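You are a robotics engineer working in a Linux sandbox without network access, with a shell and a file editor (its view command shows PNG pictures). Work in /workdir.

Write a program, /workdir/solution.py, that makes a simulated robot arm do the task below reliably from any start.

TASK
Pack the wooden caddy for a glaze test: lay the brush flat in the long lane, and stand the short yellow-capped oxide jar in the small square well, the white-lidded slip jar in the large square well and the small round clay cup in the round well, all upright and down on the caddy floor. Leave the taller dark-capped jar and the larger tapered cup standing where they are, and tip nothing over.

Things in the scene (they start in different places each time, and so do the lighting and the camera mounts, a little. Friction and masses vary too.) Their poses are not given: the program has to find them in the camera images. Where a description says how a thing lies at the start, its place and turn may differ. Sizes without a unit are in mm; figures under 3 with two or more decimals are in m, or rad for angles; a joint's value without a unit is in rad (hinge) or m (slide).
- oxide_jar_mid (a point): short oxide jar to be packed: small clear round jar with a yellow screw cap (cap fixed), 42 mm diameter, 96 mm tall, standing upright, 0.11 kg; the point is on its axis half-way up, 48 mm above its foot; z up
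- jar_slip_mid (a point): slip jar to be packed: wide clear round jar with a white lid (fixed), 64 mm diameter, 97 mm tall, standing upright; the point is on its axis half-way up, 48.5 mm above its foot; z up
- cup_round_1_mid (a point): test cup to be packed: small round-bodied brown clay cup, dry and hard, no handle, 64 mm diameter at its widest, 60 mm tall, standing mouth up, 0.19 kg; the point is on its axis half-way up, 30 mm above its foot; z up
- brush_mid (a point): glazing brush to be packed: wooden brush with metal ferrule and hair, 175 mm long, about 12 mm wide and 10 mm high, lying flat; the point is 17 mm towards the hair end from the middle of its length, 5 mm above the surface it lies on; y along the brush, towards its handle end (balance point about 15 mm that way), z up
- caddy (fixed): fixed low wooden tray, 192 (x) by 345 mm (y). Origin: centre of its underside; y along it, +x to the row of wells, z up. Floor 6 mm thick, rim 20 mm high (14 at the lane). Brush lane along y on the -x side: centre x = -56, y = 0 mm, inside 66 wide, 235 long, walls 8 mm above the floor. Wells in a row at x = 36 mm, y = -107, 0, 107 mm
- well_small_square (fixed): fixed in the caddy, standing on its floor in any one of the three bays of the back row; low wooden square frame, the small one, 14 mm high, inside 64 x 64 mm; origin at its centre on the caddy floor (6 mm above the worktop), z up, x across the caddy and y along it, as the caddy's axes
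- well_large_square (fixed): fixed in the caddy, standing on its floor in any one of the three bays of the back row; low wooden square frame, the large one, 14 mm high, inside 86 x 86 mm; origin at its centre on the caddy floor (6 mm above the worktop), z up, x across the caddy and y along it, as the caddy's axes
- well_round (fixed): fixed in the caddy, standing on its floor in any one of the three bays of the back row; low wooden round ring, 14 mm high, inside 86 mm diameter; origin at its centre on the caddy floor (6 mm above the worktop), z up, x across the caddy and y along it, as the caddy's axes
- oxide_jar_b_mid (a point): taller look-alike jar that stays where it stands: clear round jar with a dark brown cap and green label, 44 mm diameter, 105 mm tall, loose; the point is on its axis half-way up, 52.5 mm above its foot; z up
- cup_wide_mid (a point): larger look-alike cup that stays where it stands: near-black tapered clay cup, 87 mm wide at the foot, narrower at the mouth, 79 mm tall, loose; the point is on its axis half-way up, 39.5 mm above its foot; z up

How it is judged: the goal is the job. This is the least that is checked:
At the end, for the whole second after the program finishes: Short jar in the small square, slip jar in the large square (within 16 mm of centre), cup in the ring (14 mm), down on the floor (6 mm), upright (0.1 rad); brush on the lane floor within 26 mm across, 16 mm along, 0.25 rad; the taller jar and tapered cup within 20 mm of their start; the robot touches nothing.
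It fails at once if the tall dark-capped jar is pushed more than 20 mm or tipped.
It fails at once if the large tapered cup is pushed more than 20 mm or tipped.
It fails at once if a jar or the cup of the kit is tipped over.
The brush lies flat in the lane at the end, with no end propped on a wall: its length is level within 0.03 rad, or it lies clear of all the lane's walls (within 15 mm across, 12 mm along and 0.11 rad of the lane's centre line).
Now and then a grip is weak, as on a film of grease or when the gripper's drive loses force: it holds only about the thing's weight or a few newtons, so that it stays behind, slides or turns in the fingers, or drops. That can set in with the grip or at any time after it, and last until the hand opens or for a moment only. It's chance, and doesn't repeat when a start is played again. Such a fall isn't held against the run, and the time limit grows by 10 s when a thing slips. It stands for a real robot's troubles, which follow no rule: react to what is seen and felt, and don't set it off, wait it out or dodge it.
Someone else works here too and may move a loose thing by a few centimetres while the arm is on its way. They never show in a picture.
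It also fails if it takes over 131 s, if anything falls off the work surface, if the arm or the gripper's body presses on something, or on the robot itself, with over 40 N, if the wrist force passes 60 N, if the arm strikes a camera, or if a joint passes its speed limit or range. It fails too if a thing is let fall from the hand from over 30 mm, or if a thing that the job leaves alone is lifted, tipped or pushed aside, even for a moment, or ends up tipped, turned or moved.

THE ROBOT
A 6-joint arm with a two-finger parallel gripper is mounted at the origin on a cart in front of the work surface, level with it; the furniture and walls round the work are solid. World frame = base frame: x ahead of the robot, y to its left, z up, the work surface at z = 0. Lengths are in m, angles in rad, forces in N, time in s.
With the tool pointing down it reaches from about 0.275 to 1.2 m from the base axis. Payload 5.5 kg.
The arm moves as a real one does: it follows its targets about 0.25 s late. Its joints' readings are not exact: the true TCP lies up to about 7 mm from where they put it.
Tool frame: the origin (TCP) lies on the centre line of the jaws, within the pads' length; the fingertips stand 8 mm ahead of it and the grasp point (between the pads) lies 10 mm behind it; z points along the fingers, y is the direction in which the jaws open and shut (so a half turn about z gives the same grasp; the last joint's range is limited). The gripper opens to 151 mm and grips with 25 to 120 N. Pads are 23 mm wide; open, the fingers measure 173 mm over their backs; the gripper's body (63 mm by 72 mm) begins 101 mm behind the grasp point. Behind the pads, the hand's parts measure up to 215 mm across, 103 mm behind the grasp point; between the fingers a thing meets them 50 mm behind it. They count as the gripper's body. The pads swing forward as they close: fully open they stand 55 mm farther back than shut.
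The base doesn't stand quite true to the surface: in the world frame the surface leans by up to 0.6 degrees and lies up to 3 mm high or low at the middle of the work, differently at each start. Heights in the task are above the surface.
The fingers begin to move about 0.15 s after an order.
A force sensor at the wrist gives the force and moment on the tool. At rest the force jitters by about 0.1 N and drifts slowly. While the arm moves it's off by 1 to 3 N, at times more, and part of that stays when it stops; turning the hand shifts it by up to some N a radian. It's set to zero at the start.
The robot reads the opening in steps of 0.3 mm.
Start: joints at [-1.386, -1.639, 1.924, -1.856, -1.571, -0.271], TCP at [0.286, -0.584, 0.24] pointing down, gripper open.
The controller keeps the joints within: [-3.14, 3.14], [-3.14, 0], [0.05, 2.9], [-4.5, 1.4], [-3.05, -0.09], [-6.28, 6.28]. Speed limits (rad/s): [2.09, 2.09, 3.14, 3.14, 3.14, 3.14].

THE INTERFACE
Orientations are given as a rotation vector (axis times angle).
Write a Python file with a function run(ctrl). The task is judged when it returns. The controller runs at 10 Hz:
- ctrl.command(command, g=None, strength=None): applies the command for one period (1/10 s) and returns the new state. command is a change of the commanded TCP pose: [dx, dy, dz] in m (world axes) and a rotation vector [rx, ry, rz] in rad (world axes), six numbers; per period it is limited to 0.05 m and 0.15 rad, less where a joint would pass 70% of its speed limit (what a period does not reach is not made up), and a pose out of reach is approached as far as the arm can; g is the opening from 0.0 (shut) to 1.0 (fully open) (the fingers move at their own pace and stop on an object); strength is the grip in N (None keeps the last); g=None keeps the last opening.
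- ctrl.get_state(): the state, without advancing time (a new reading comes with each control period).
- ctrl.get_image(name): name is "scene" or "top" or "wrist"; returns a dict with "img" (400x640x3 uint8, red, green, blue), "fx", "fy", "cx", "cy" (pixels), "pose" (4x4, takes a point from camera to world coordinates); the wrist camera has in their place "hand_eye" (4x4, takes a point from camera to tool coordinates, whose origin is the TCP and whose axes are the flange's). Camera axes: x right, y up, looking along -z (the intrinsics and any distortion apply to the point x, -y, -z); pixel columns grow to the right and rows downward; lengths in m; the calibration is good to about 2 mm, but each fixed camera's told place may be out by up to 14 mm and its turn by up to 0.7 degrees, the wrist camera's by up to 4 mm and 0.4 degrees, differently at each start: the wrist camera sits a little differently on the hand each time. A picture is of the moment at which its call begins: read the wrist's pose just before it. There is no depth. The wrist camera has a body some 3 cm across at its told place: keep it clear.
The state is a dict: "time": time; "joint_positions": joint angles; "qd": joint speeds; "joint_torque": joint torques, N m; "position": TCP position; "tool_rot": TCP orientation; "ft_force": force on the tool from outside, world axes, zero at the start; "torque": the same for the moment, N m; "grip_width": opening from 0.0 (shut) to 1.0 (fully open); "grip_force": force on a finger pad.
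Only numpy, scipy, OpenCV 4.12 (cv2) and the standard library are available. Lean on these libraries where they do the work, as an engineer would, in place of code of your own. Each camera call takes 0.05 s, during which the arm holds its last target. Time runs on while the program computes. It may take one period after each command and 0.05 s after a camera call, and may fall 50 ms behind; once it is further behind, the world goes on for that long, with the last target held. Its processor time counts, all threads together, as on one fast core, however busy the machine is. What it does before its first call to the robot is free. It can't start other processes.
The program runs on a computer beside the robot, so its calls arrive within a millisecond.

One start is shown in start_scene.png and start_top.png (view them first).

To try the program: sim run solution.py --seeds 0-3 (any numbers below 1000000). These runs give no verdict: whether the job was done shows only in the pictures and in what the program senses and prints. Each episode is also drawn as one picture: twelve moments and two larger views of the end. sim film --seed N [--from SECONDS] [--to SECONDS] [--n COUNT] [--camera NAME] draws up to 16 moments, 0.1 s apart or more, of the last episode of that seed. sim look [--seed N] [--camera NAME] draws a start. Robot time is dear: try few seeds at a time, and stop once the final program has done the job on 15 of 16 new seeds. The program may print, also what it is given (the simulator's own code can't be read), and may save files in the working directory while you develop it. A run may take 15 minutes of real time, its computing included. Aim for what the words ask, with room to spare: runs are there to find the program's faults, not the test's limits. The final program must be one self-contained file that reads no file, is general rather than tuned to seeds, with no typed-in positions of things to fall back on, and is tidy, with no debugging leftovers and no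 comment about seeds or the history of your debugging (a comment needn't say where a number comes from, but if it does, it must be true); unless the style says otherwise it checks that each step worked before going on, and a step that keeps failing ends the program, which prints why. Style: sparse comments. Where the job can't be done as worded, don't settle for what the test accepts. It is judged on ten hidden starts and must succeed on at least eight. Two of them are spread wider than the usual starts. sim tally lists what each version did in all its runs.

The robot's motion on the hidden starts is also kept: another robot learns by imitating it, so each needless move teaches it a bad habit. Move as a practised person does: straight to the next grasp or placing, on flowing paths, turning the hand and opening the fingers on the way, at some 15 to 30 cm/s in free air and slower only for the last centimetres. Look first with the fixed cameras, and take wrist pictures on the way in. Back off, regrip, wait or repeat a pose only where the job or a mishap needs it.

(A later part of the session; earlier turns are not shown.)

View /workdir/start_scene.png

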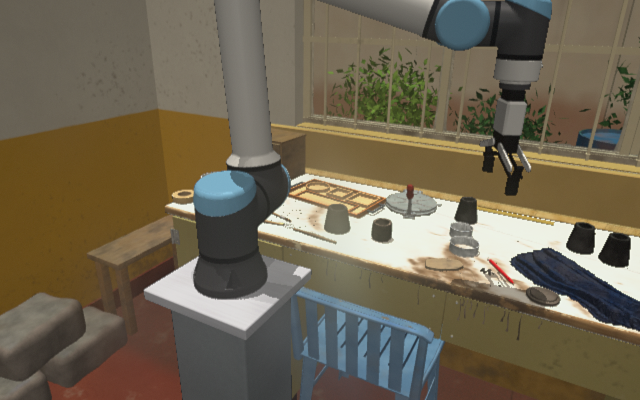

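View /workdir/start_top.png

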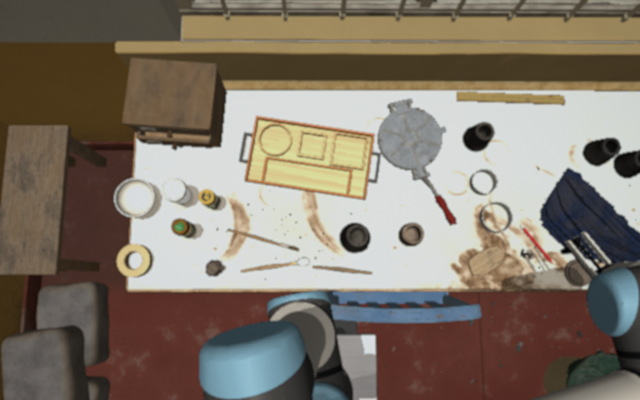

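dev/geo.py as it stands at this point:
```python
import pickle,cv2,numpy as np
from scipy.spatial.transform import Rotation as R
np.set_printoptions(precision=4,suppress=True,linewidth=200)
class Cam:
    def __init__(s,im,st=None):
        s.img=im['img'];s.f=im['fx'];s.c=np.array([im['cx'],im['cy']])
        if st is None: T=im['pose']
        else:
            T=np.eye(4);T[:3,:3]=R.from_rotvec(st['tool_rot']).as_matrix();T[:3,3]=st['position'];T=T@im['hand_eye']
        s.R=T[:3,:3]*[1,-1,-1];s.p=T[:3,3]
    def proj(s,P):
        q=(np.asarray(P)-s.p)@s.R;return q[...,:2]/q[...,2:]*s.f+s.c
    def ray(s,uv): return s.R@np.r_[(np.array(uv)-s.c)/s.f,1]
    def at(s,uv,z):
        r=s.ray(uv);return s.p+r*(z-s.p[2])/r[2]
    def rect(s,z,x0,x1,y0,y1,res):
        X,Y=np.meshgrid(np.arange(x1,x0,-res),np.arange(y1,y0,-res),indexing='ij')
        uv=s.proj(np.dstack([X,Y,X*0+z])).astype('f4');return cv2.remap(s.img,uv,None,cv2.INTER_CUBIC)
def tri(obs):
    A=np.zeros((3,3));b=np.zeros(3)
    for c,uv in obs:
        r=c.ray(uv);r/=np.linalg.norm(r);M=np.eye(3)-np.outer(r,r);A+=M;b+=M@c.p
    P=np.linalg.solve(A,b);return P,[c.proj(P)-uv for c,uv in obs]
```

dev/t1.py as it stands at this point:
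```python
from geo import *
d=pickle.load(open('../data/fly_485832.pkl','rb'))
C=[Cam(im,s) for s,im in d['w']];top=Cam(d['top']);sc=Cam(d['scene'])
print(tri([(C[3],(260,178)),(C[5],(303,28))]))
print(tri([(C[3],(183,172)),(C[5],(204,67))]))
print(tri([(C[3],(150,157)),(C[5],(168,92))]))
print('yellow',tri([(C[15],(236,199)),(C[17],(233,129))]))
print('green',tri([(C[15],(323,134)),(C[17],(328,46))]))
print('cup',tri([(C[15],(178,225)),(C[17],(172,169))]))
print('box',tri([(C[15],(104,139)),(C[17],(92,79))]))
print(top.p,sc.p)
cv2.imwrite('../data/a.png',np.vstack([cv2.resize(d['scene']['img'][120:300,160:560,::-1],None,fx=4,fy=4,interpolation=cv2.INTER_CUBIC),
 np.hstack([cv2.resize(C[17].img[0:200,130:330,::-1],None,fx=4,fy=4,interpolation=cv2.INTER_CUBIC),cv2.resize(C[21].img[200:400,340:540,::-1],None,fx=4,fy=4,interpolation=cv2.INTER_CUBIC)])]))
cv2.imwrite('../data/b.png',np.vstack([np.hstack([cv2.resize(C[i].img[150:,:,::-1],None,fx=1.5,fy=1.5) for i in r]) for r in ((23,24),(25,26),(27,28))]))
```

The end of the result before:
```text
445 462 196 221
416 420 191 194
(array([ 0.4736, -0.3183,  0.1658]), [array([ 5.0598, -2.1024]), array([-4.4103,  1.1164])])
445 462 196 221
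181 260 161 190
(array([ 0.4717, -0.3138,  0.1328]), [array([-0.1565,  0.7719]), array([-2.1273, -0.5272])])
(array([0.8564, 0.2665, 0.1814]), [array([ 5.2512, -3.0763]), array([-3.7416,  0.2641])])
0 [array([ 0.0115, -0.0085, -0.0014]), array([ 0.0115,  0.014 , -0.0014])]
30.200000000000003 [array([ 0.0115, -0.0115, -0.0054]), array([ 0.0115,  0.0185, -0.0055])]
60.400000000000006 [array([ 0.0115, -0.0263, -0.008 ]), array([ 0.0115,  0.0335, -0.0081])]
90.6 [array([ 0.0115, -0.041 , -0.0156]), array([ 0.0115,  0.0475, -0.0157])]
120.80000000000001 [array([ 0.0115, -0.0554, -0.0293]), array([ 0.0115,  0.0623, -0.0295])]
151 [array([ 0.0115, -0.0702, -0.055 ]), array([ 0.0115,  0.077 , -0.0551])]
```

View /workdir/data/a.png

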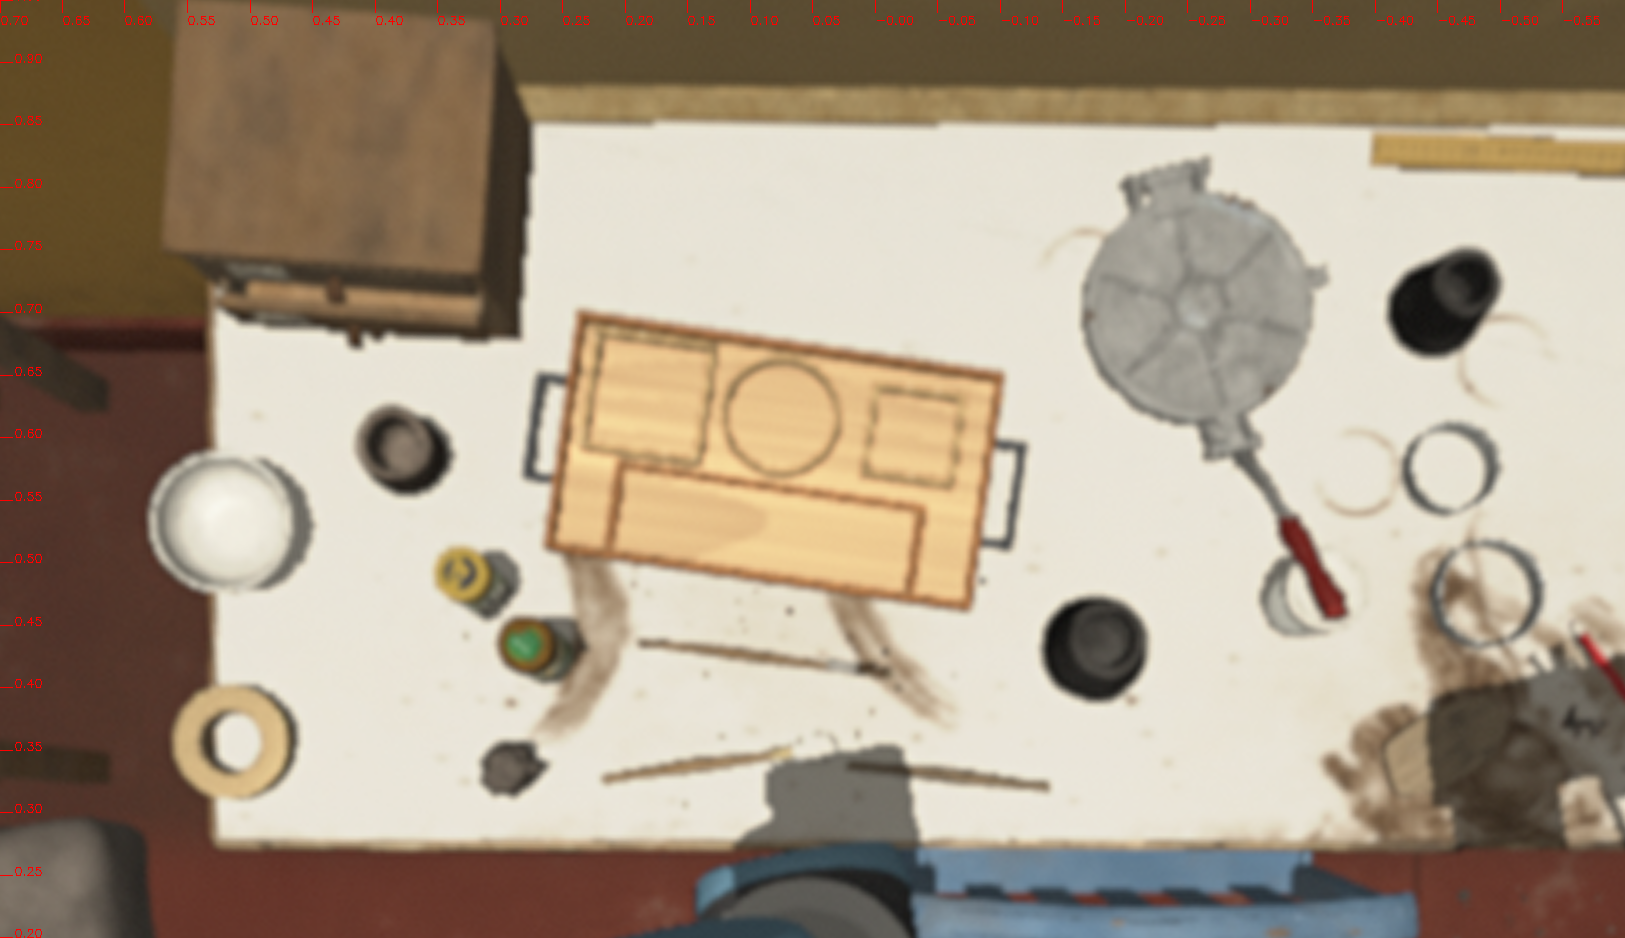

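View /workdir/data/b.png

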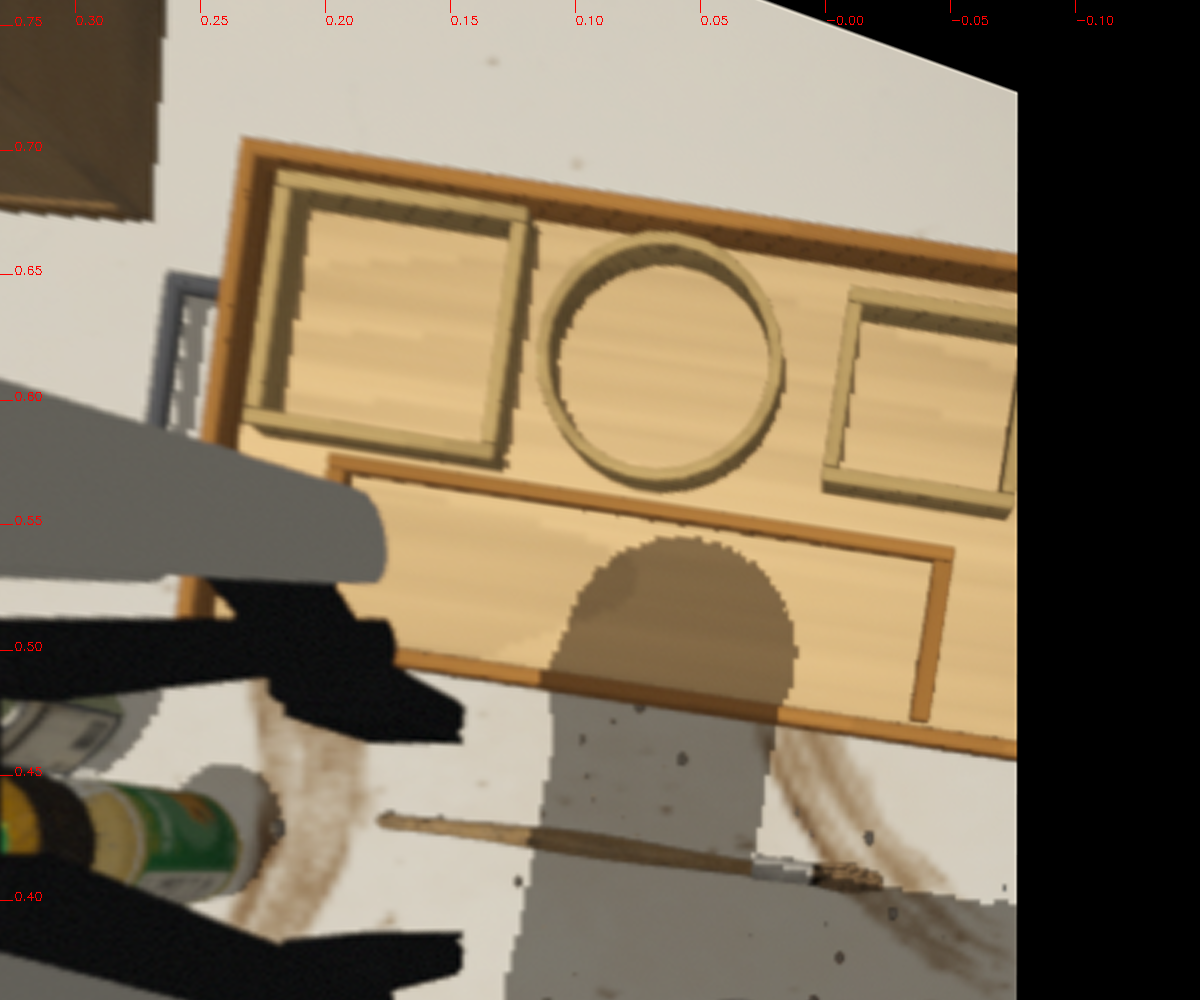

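```bash
cd /workdir; mkdir -p data/looks; for k in $(seq 1 24); do cp pics/look_$k.png data/looks/$((k+1)).png; done; for s in 0 1 $(seq 26 95); do p=$(sim look --seed $s --camera top | awk '{print $2}'); mv $p data/looks/$s.png; done
cd dev; cat > reg.py <<'E'
from geo import *
import glob,os
d=pickle.load(open('../data/fly_485832.pkl','rb'));ref=Cam(d['top'])
sift=cv2.SIFT_create(contrastThreshold=0.02)
def feat(im,m=None):
    return sift.detectAndCompute(cv2.resize(cv2.cvtColor(im,cv2.COLOR_RGB2GRAY),None,fx=2,fy=2,interpolation=cv2.INTER_CUBIC),m)
k0,d0=feat(ref.img)
P0=np.array([ref.at((np.array(k.pt)+.5)/2-.5,0.01) for k in k0])
ok=(P0[:,0]>.26)&(P0[:,0]<.86)&(P0[:,1]<.58)
P0=P0[ok];d0=d0[ok]
K=np.array([[ref.f,0,ref.c[0]],[0,ref.f,ref.c[1]],[0,0,1]])
out={}
for f in glob.glob('../data/looks/*.png'):
    s=int(os.path.basename(f)[:-4]);im=cv2.imread(f)[...,::-1].copy()
    k,dd=feat(im);m=[a for a,b in cv2.BFMatcher().knnMatch(d0,dd,k=2) if a.distance<.8*b.distance]
    P=P0[[a.queryIdx for a in m]];uv=(np.array([k[a.trainIdx].pt for a in m])+.5)/2-.5
    H,inl=cv2.findHomography(P[:,:2],uv,cv2.RANSAC,2.0);inl=inl.ravel()>0
    rv=cv2.Rodrigues(ref.R.T)[0];tv=(-ref.R.T@ref.p).reshape(3,1).copy()
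    _,rv,tv=cv2.solvePnP(P[inl],uv[inl],K,None,rv,tv,True)
    Rm=cv2.Rodrigues(rv)[0].T;T=np.eye(4);T[:3,:3]=Rm*[1,-1,-1];T[:3,3]=-Rm@tv.ravel()
    out[s]={**d['top'],'img':im,'pose':T}
    if s<12 or inl.sum()<25: print(s,inl.sum(),T[:3,3])
pickle.dump(out,open('../data/tops.pkl','wb'))
print(np.abs(out[18]['img'].astype(int)-ref.img).mean())
E
python3 reg.py
```

```text
11 116 [0.2933 0.0337 1.3456]
6 133 [0.2922 0.0171 1.3684]
8 146 [0.2714 0.0411 1.3607]
3 183 [0.3006 0.0262 1.3661]
4 125 [0.3108 0.0318 1.3476]
7 153 [0.3101 0.042  1.3438]
0 180 [0.3013 0.0431 1.3493]
2 153 [0.2951 0.0294 1.3732]
1 179 [0.3103 0.031  1.3488]
5 140 [0.2762 0.0313 1.3754]
9 160 [0.2777 0.0284 1.3699]
10 149 [0.2915 0.0308 1.3776]
0.0
```

```bash
cd /workdir/dev; cat > t3.py <<'E'
from geo import *
T=pickle.load(open('../data/tops.pkl','rb'))
S=list(range(26,96))
for j in range(2):
    ims=[]
    for s in S[j*35:j*35+35]:
        im=Cam(T[s]).rect(0,.25,.78,-.48,.58,.0027)[...,::-1].copy();cv2.putText(im,str(s),(5,20),0,.7,(255,255,0),2);ims.append(im)
    cv2.imwrite('../data/m%d.png'%j,np.vstack([np.hstack(ims[i*5:i*5+5]) for i in range(7)]))
E
python3 t3.py
```

View /workdir/data/m0.png

View /workdir/data/m1.png

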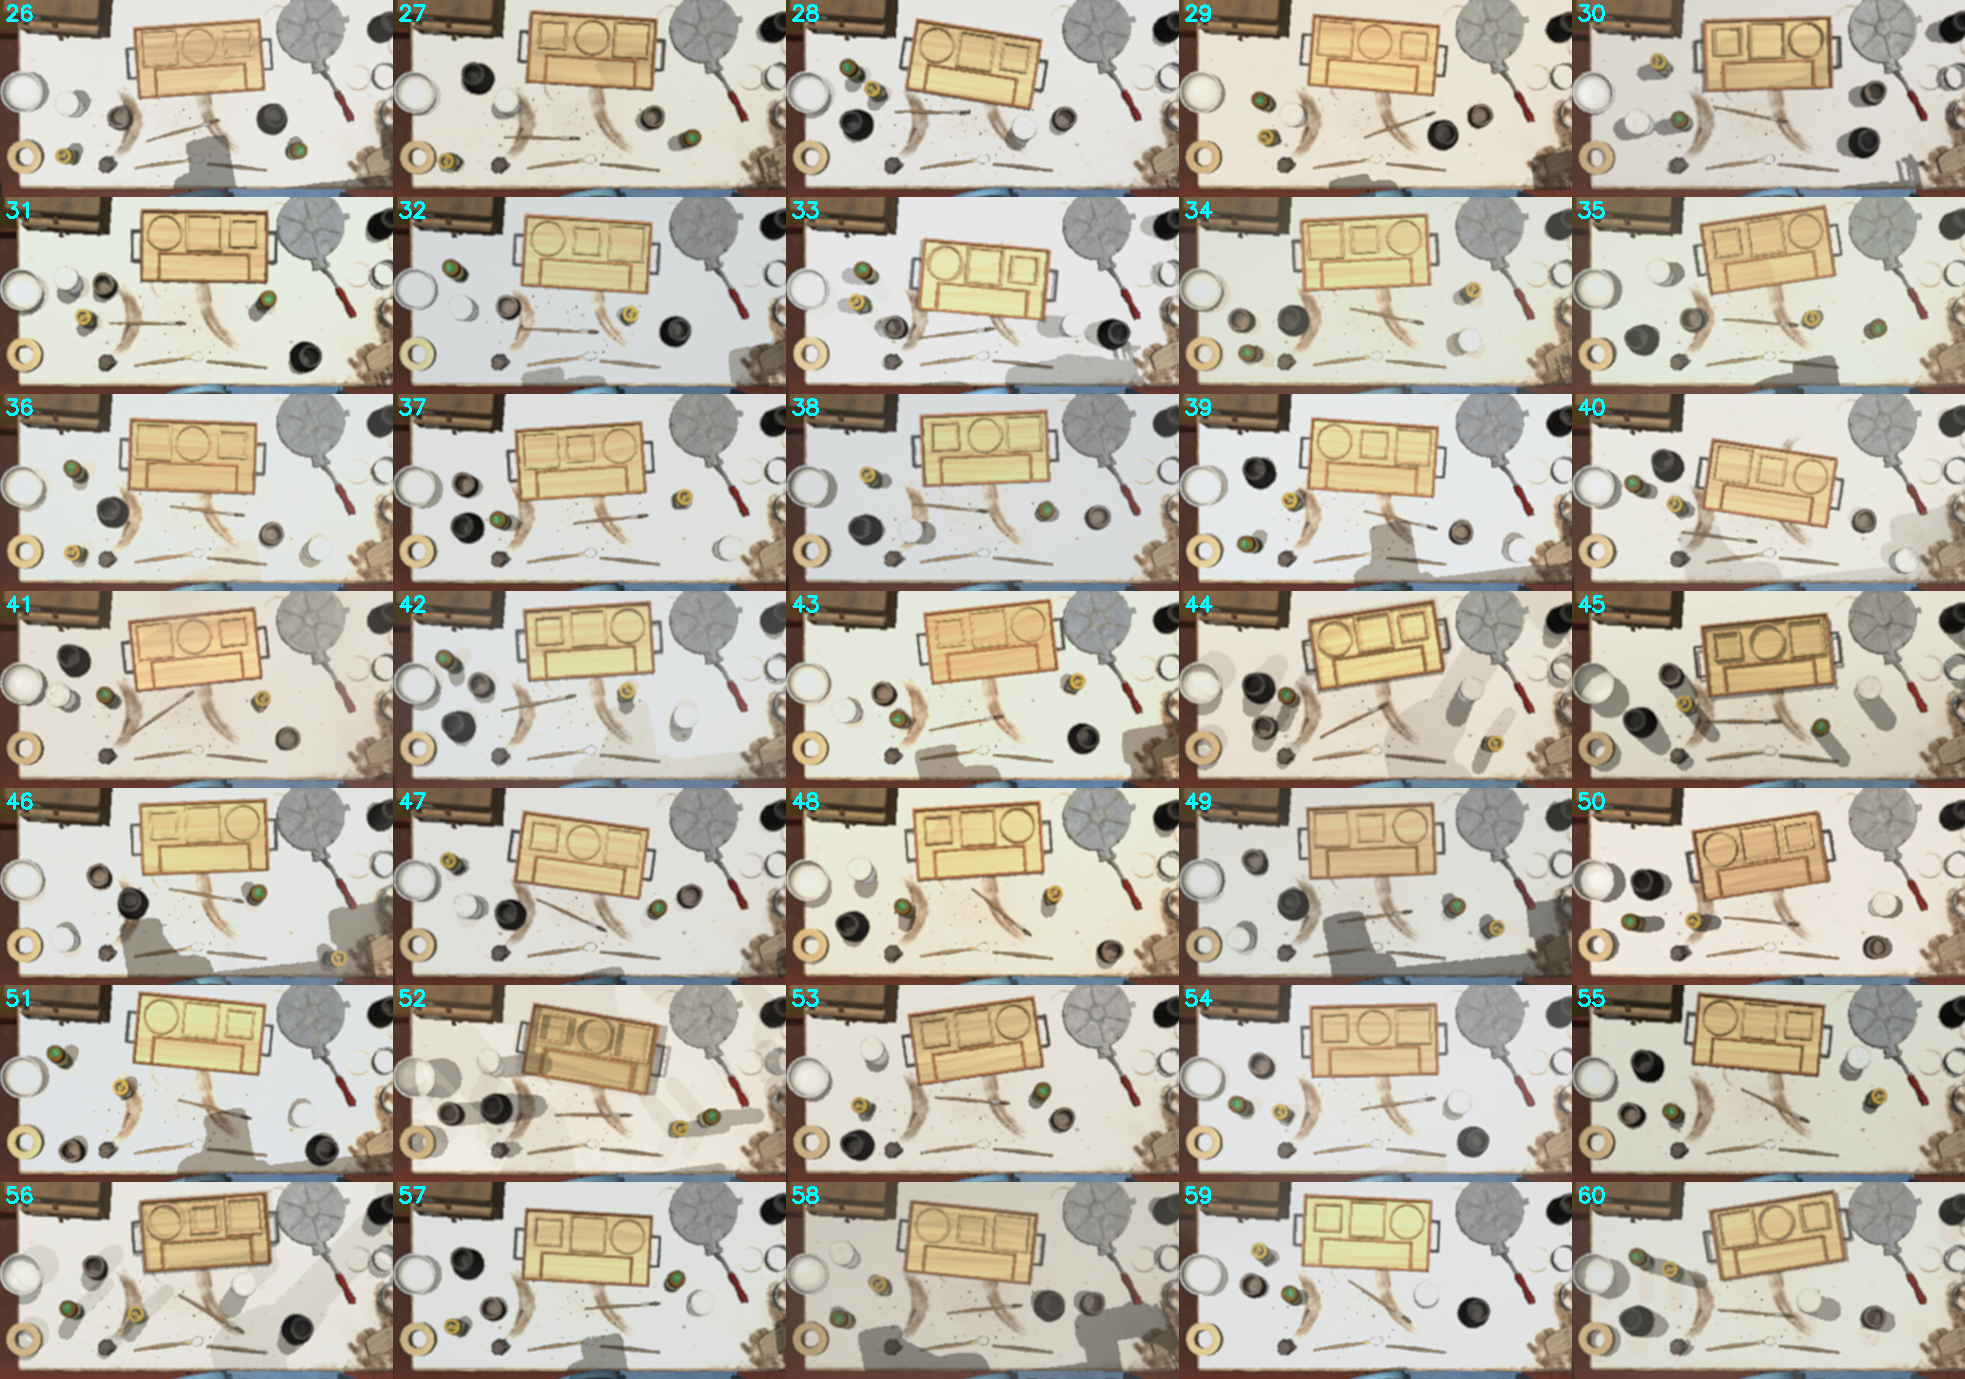

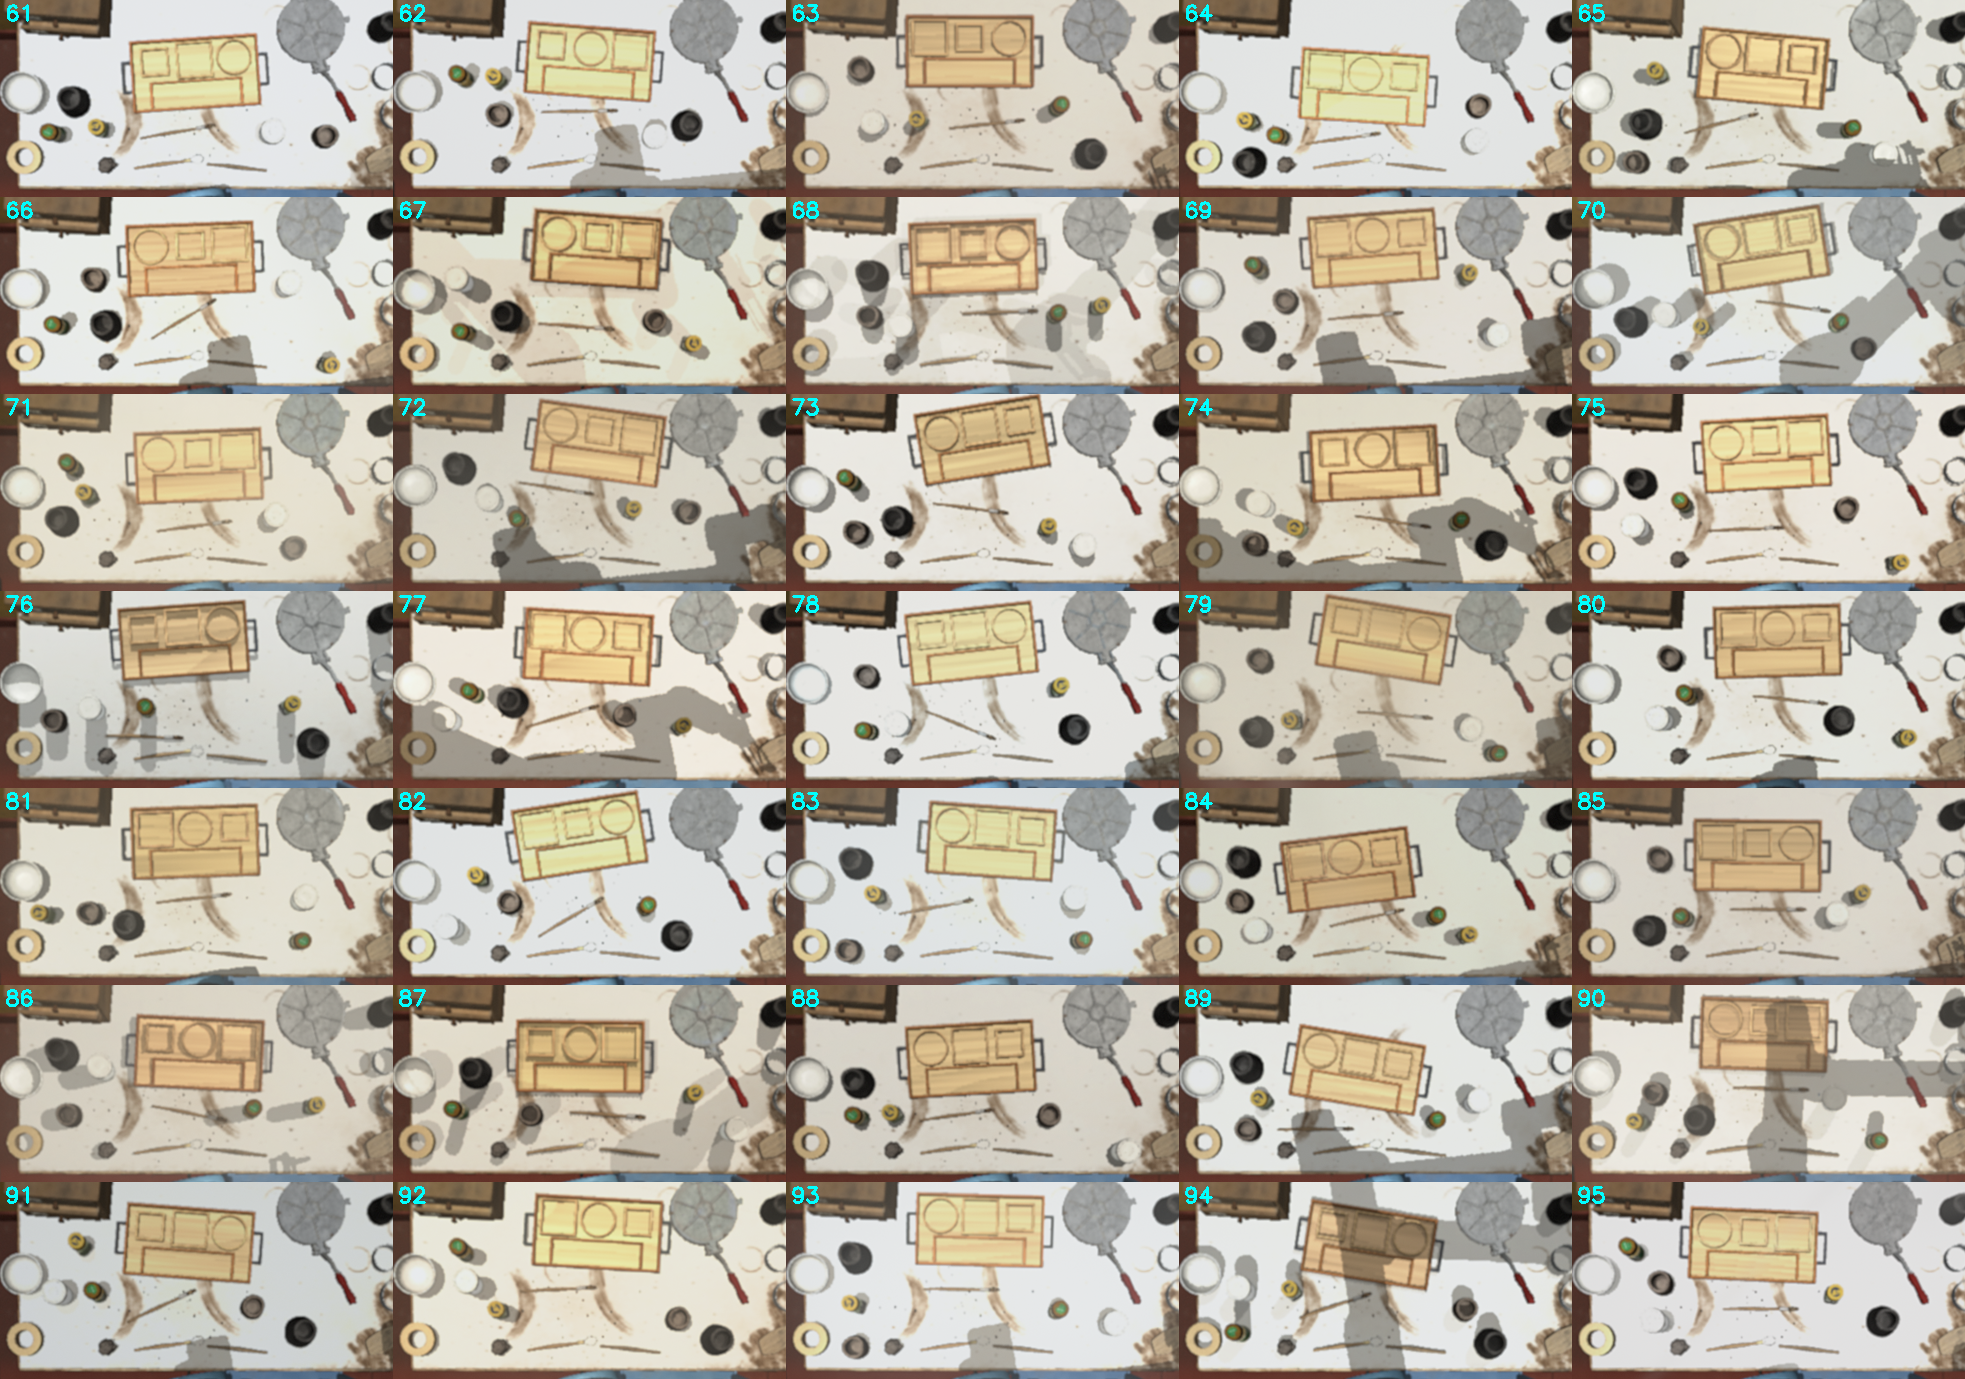

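```bash
cd /workdir/dev; cat > t4.py <<'E'
from geo import *
T=pickle.load(open('../data/tops.pkl','rb'))
def ringk(r,res,w=.7):
    n=int(r/res+3);y,x=np.mgrid[-n:n+1,-n:n+1];d=np.hypot(x,y);k=np.exp(-.5*((d-r/res)/w)**2);k/=k.sum();a=np.arctan2(y,x);return k.astype('f4'),a.astype('f4')
ims=[]
for s in range(96):
    c=Cam(T[s]);res=.002
    im=c.rect(.097,.27,.8,-.5,.56,res).astype('f4');L=np.log(im.mean(2)+10)
    L=cv2.GaussianBlur(L,(0,0),.8)
    gx=cv2.Sobel(L,-1,1,0)/8;gy=cv2.Sobel(L,-1,0,1)/8;m=gx*gx+gy*gy+.004**2
    k,a=ringk(.032,res)
    S=cv2.filter2D((gx*gx-gy*gy)/m,-1,k*np.cos(2*a))+cv2.filter2D(2*gx*gy/m,-1,k*np.sin(2*a))
    disc=np.zeros((23,23),'f4');cv2.circle(disc,(11,11),11,1,-1);disc/=disc.sum()
    ch=np.abs(np.log(im[...,0]+10)-np.log(im[...,2]+10)-np.median(np.log(im[...,0]+10)-np.log(im[...,2]+10)))
    S2=S-2*cv2.filter2D(ch,-1,disc)-np.maximum(0,np.percentile(L,70)-cv2.filter2D(L,-1,disc))*.6
    v,u=np.unravel_index(S2.argmax(),S.shape)
    p=np.array([.8-v*res,.56-u*res]);b=S2.max();cv2.circle(S2,(int(u),int(v)),15,-9,-1)
    o=c.rect(.097,p[0]-.06,p[0]+.06,p[1]-.06,p[1]+.06,.00075)[:160,:160,::-1].copy()
    cv2.putText(o,'%d %.2f %.2f'%(s,b,S2.max()),(2,14),0,.5,(0,0,255));ims.append(o)
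cv2.imwrite('../data/a.png',np.vstack([np.hstack(ims[i*12:i*12+12]) for i in range(8)]))
E
python3 t4.py
```

View /workdir/data/a.png

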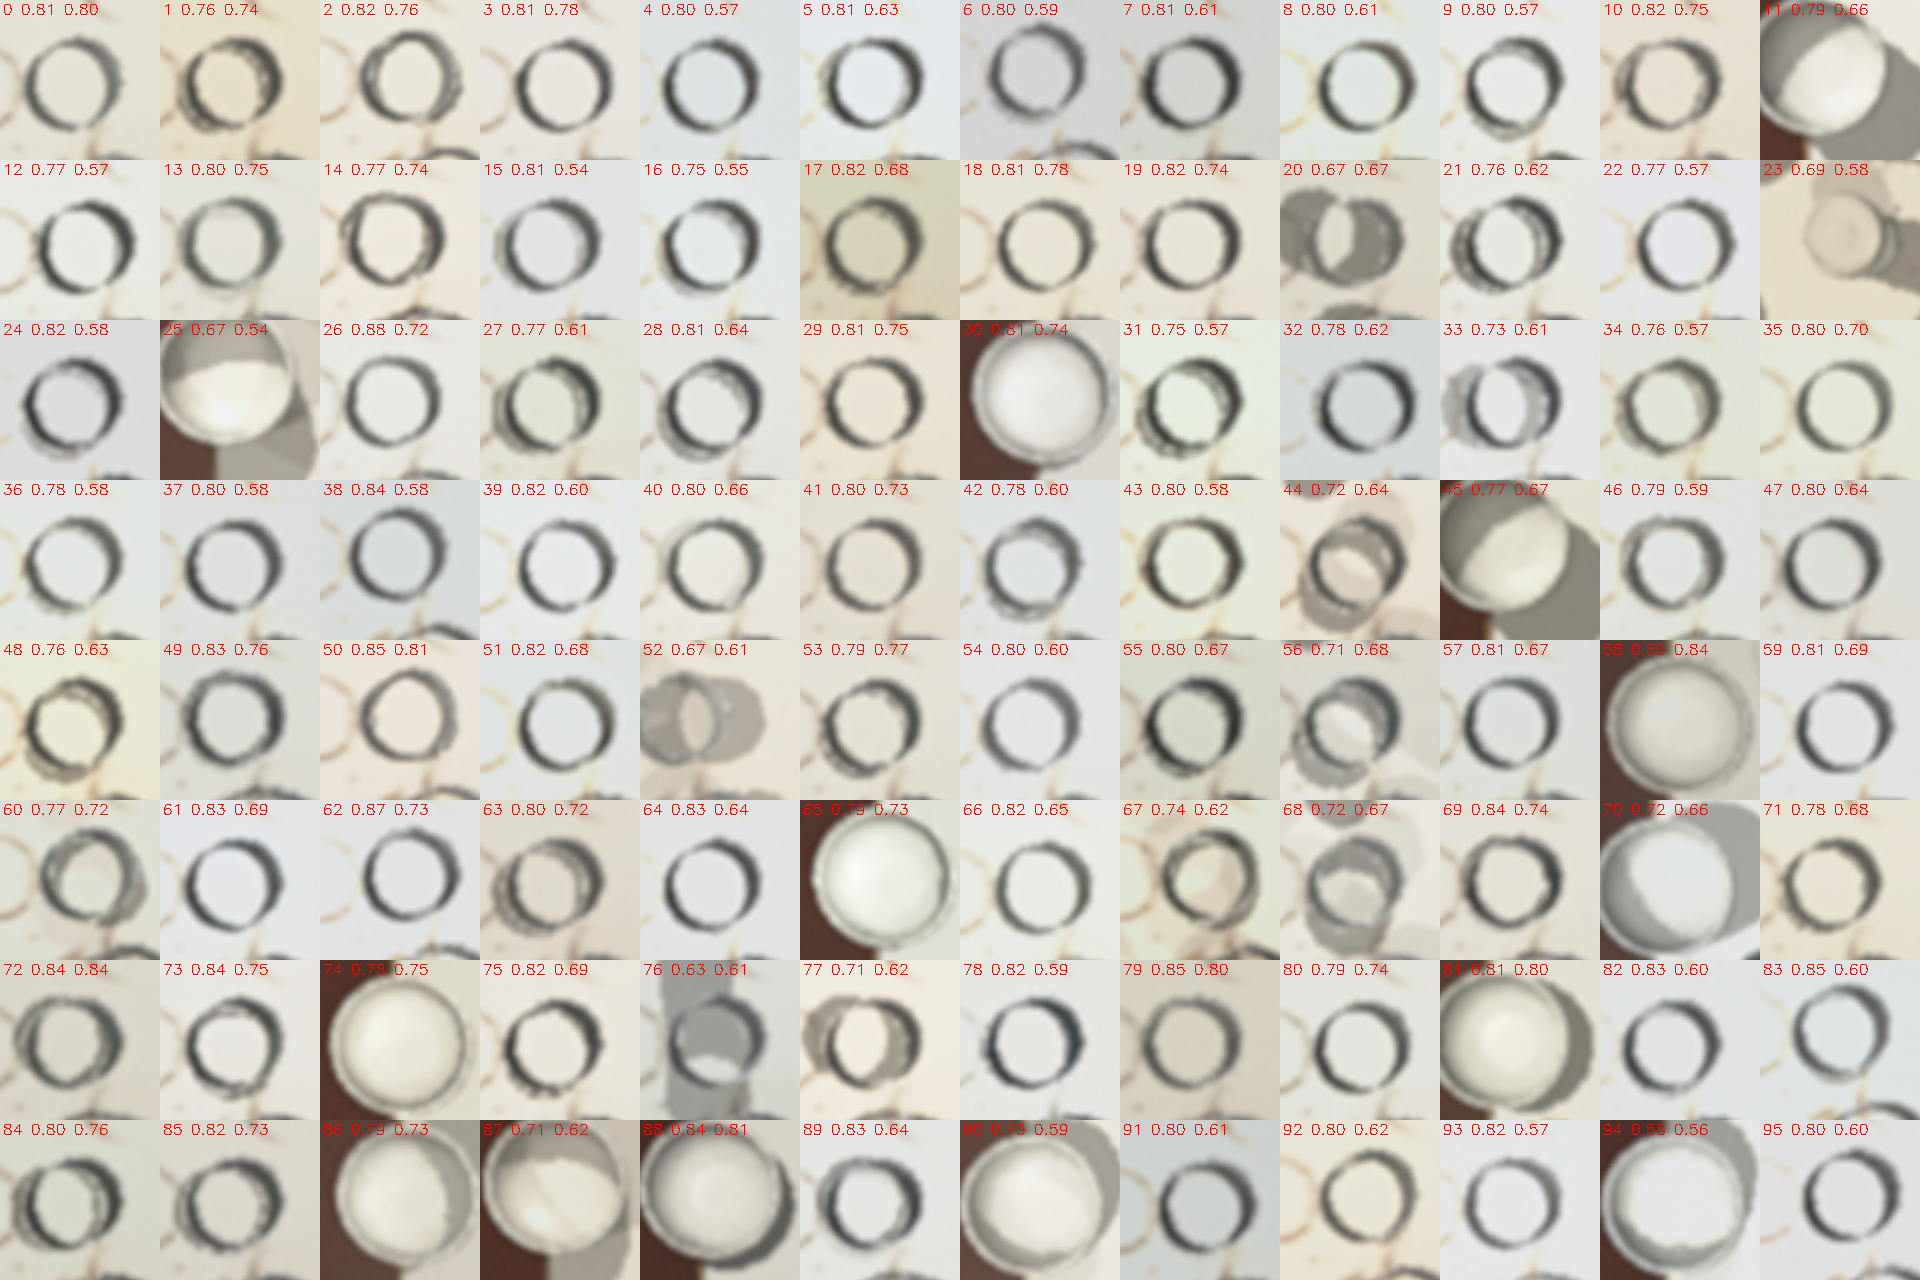

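```bash
cd /workdir/dev; sed -i 's/^    v,u=np.unravel/    S2[:,:int((.56-.445)\/res)]=-9;S2[:,int((.56+.37)\/res):]=-9;S2[:90]=-9\n    v,u=np.unravel/; s/^    o=c.rect/    LB[s]=p;o=c.rect/; s/^ims=\[\]/ims=[];LB={}/' t4.py; echo "pickle.dump(LB,open('../data/lb.pkl','wb'))" >> t4.py; python3 t4.py
```

View /workdir/data/a.png

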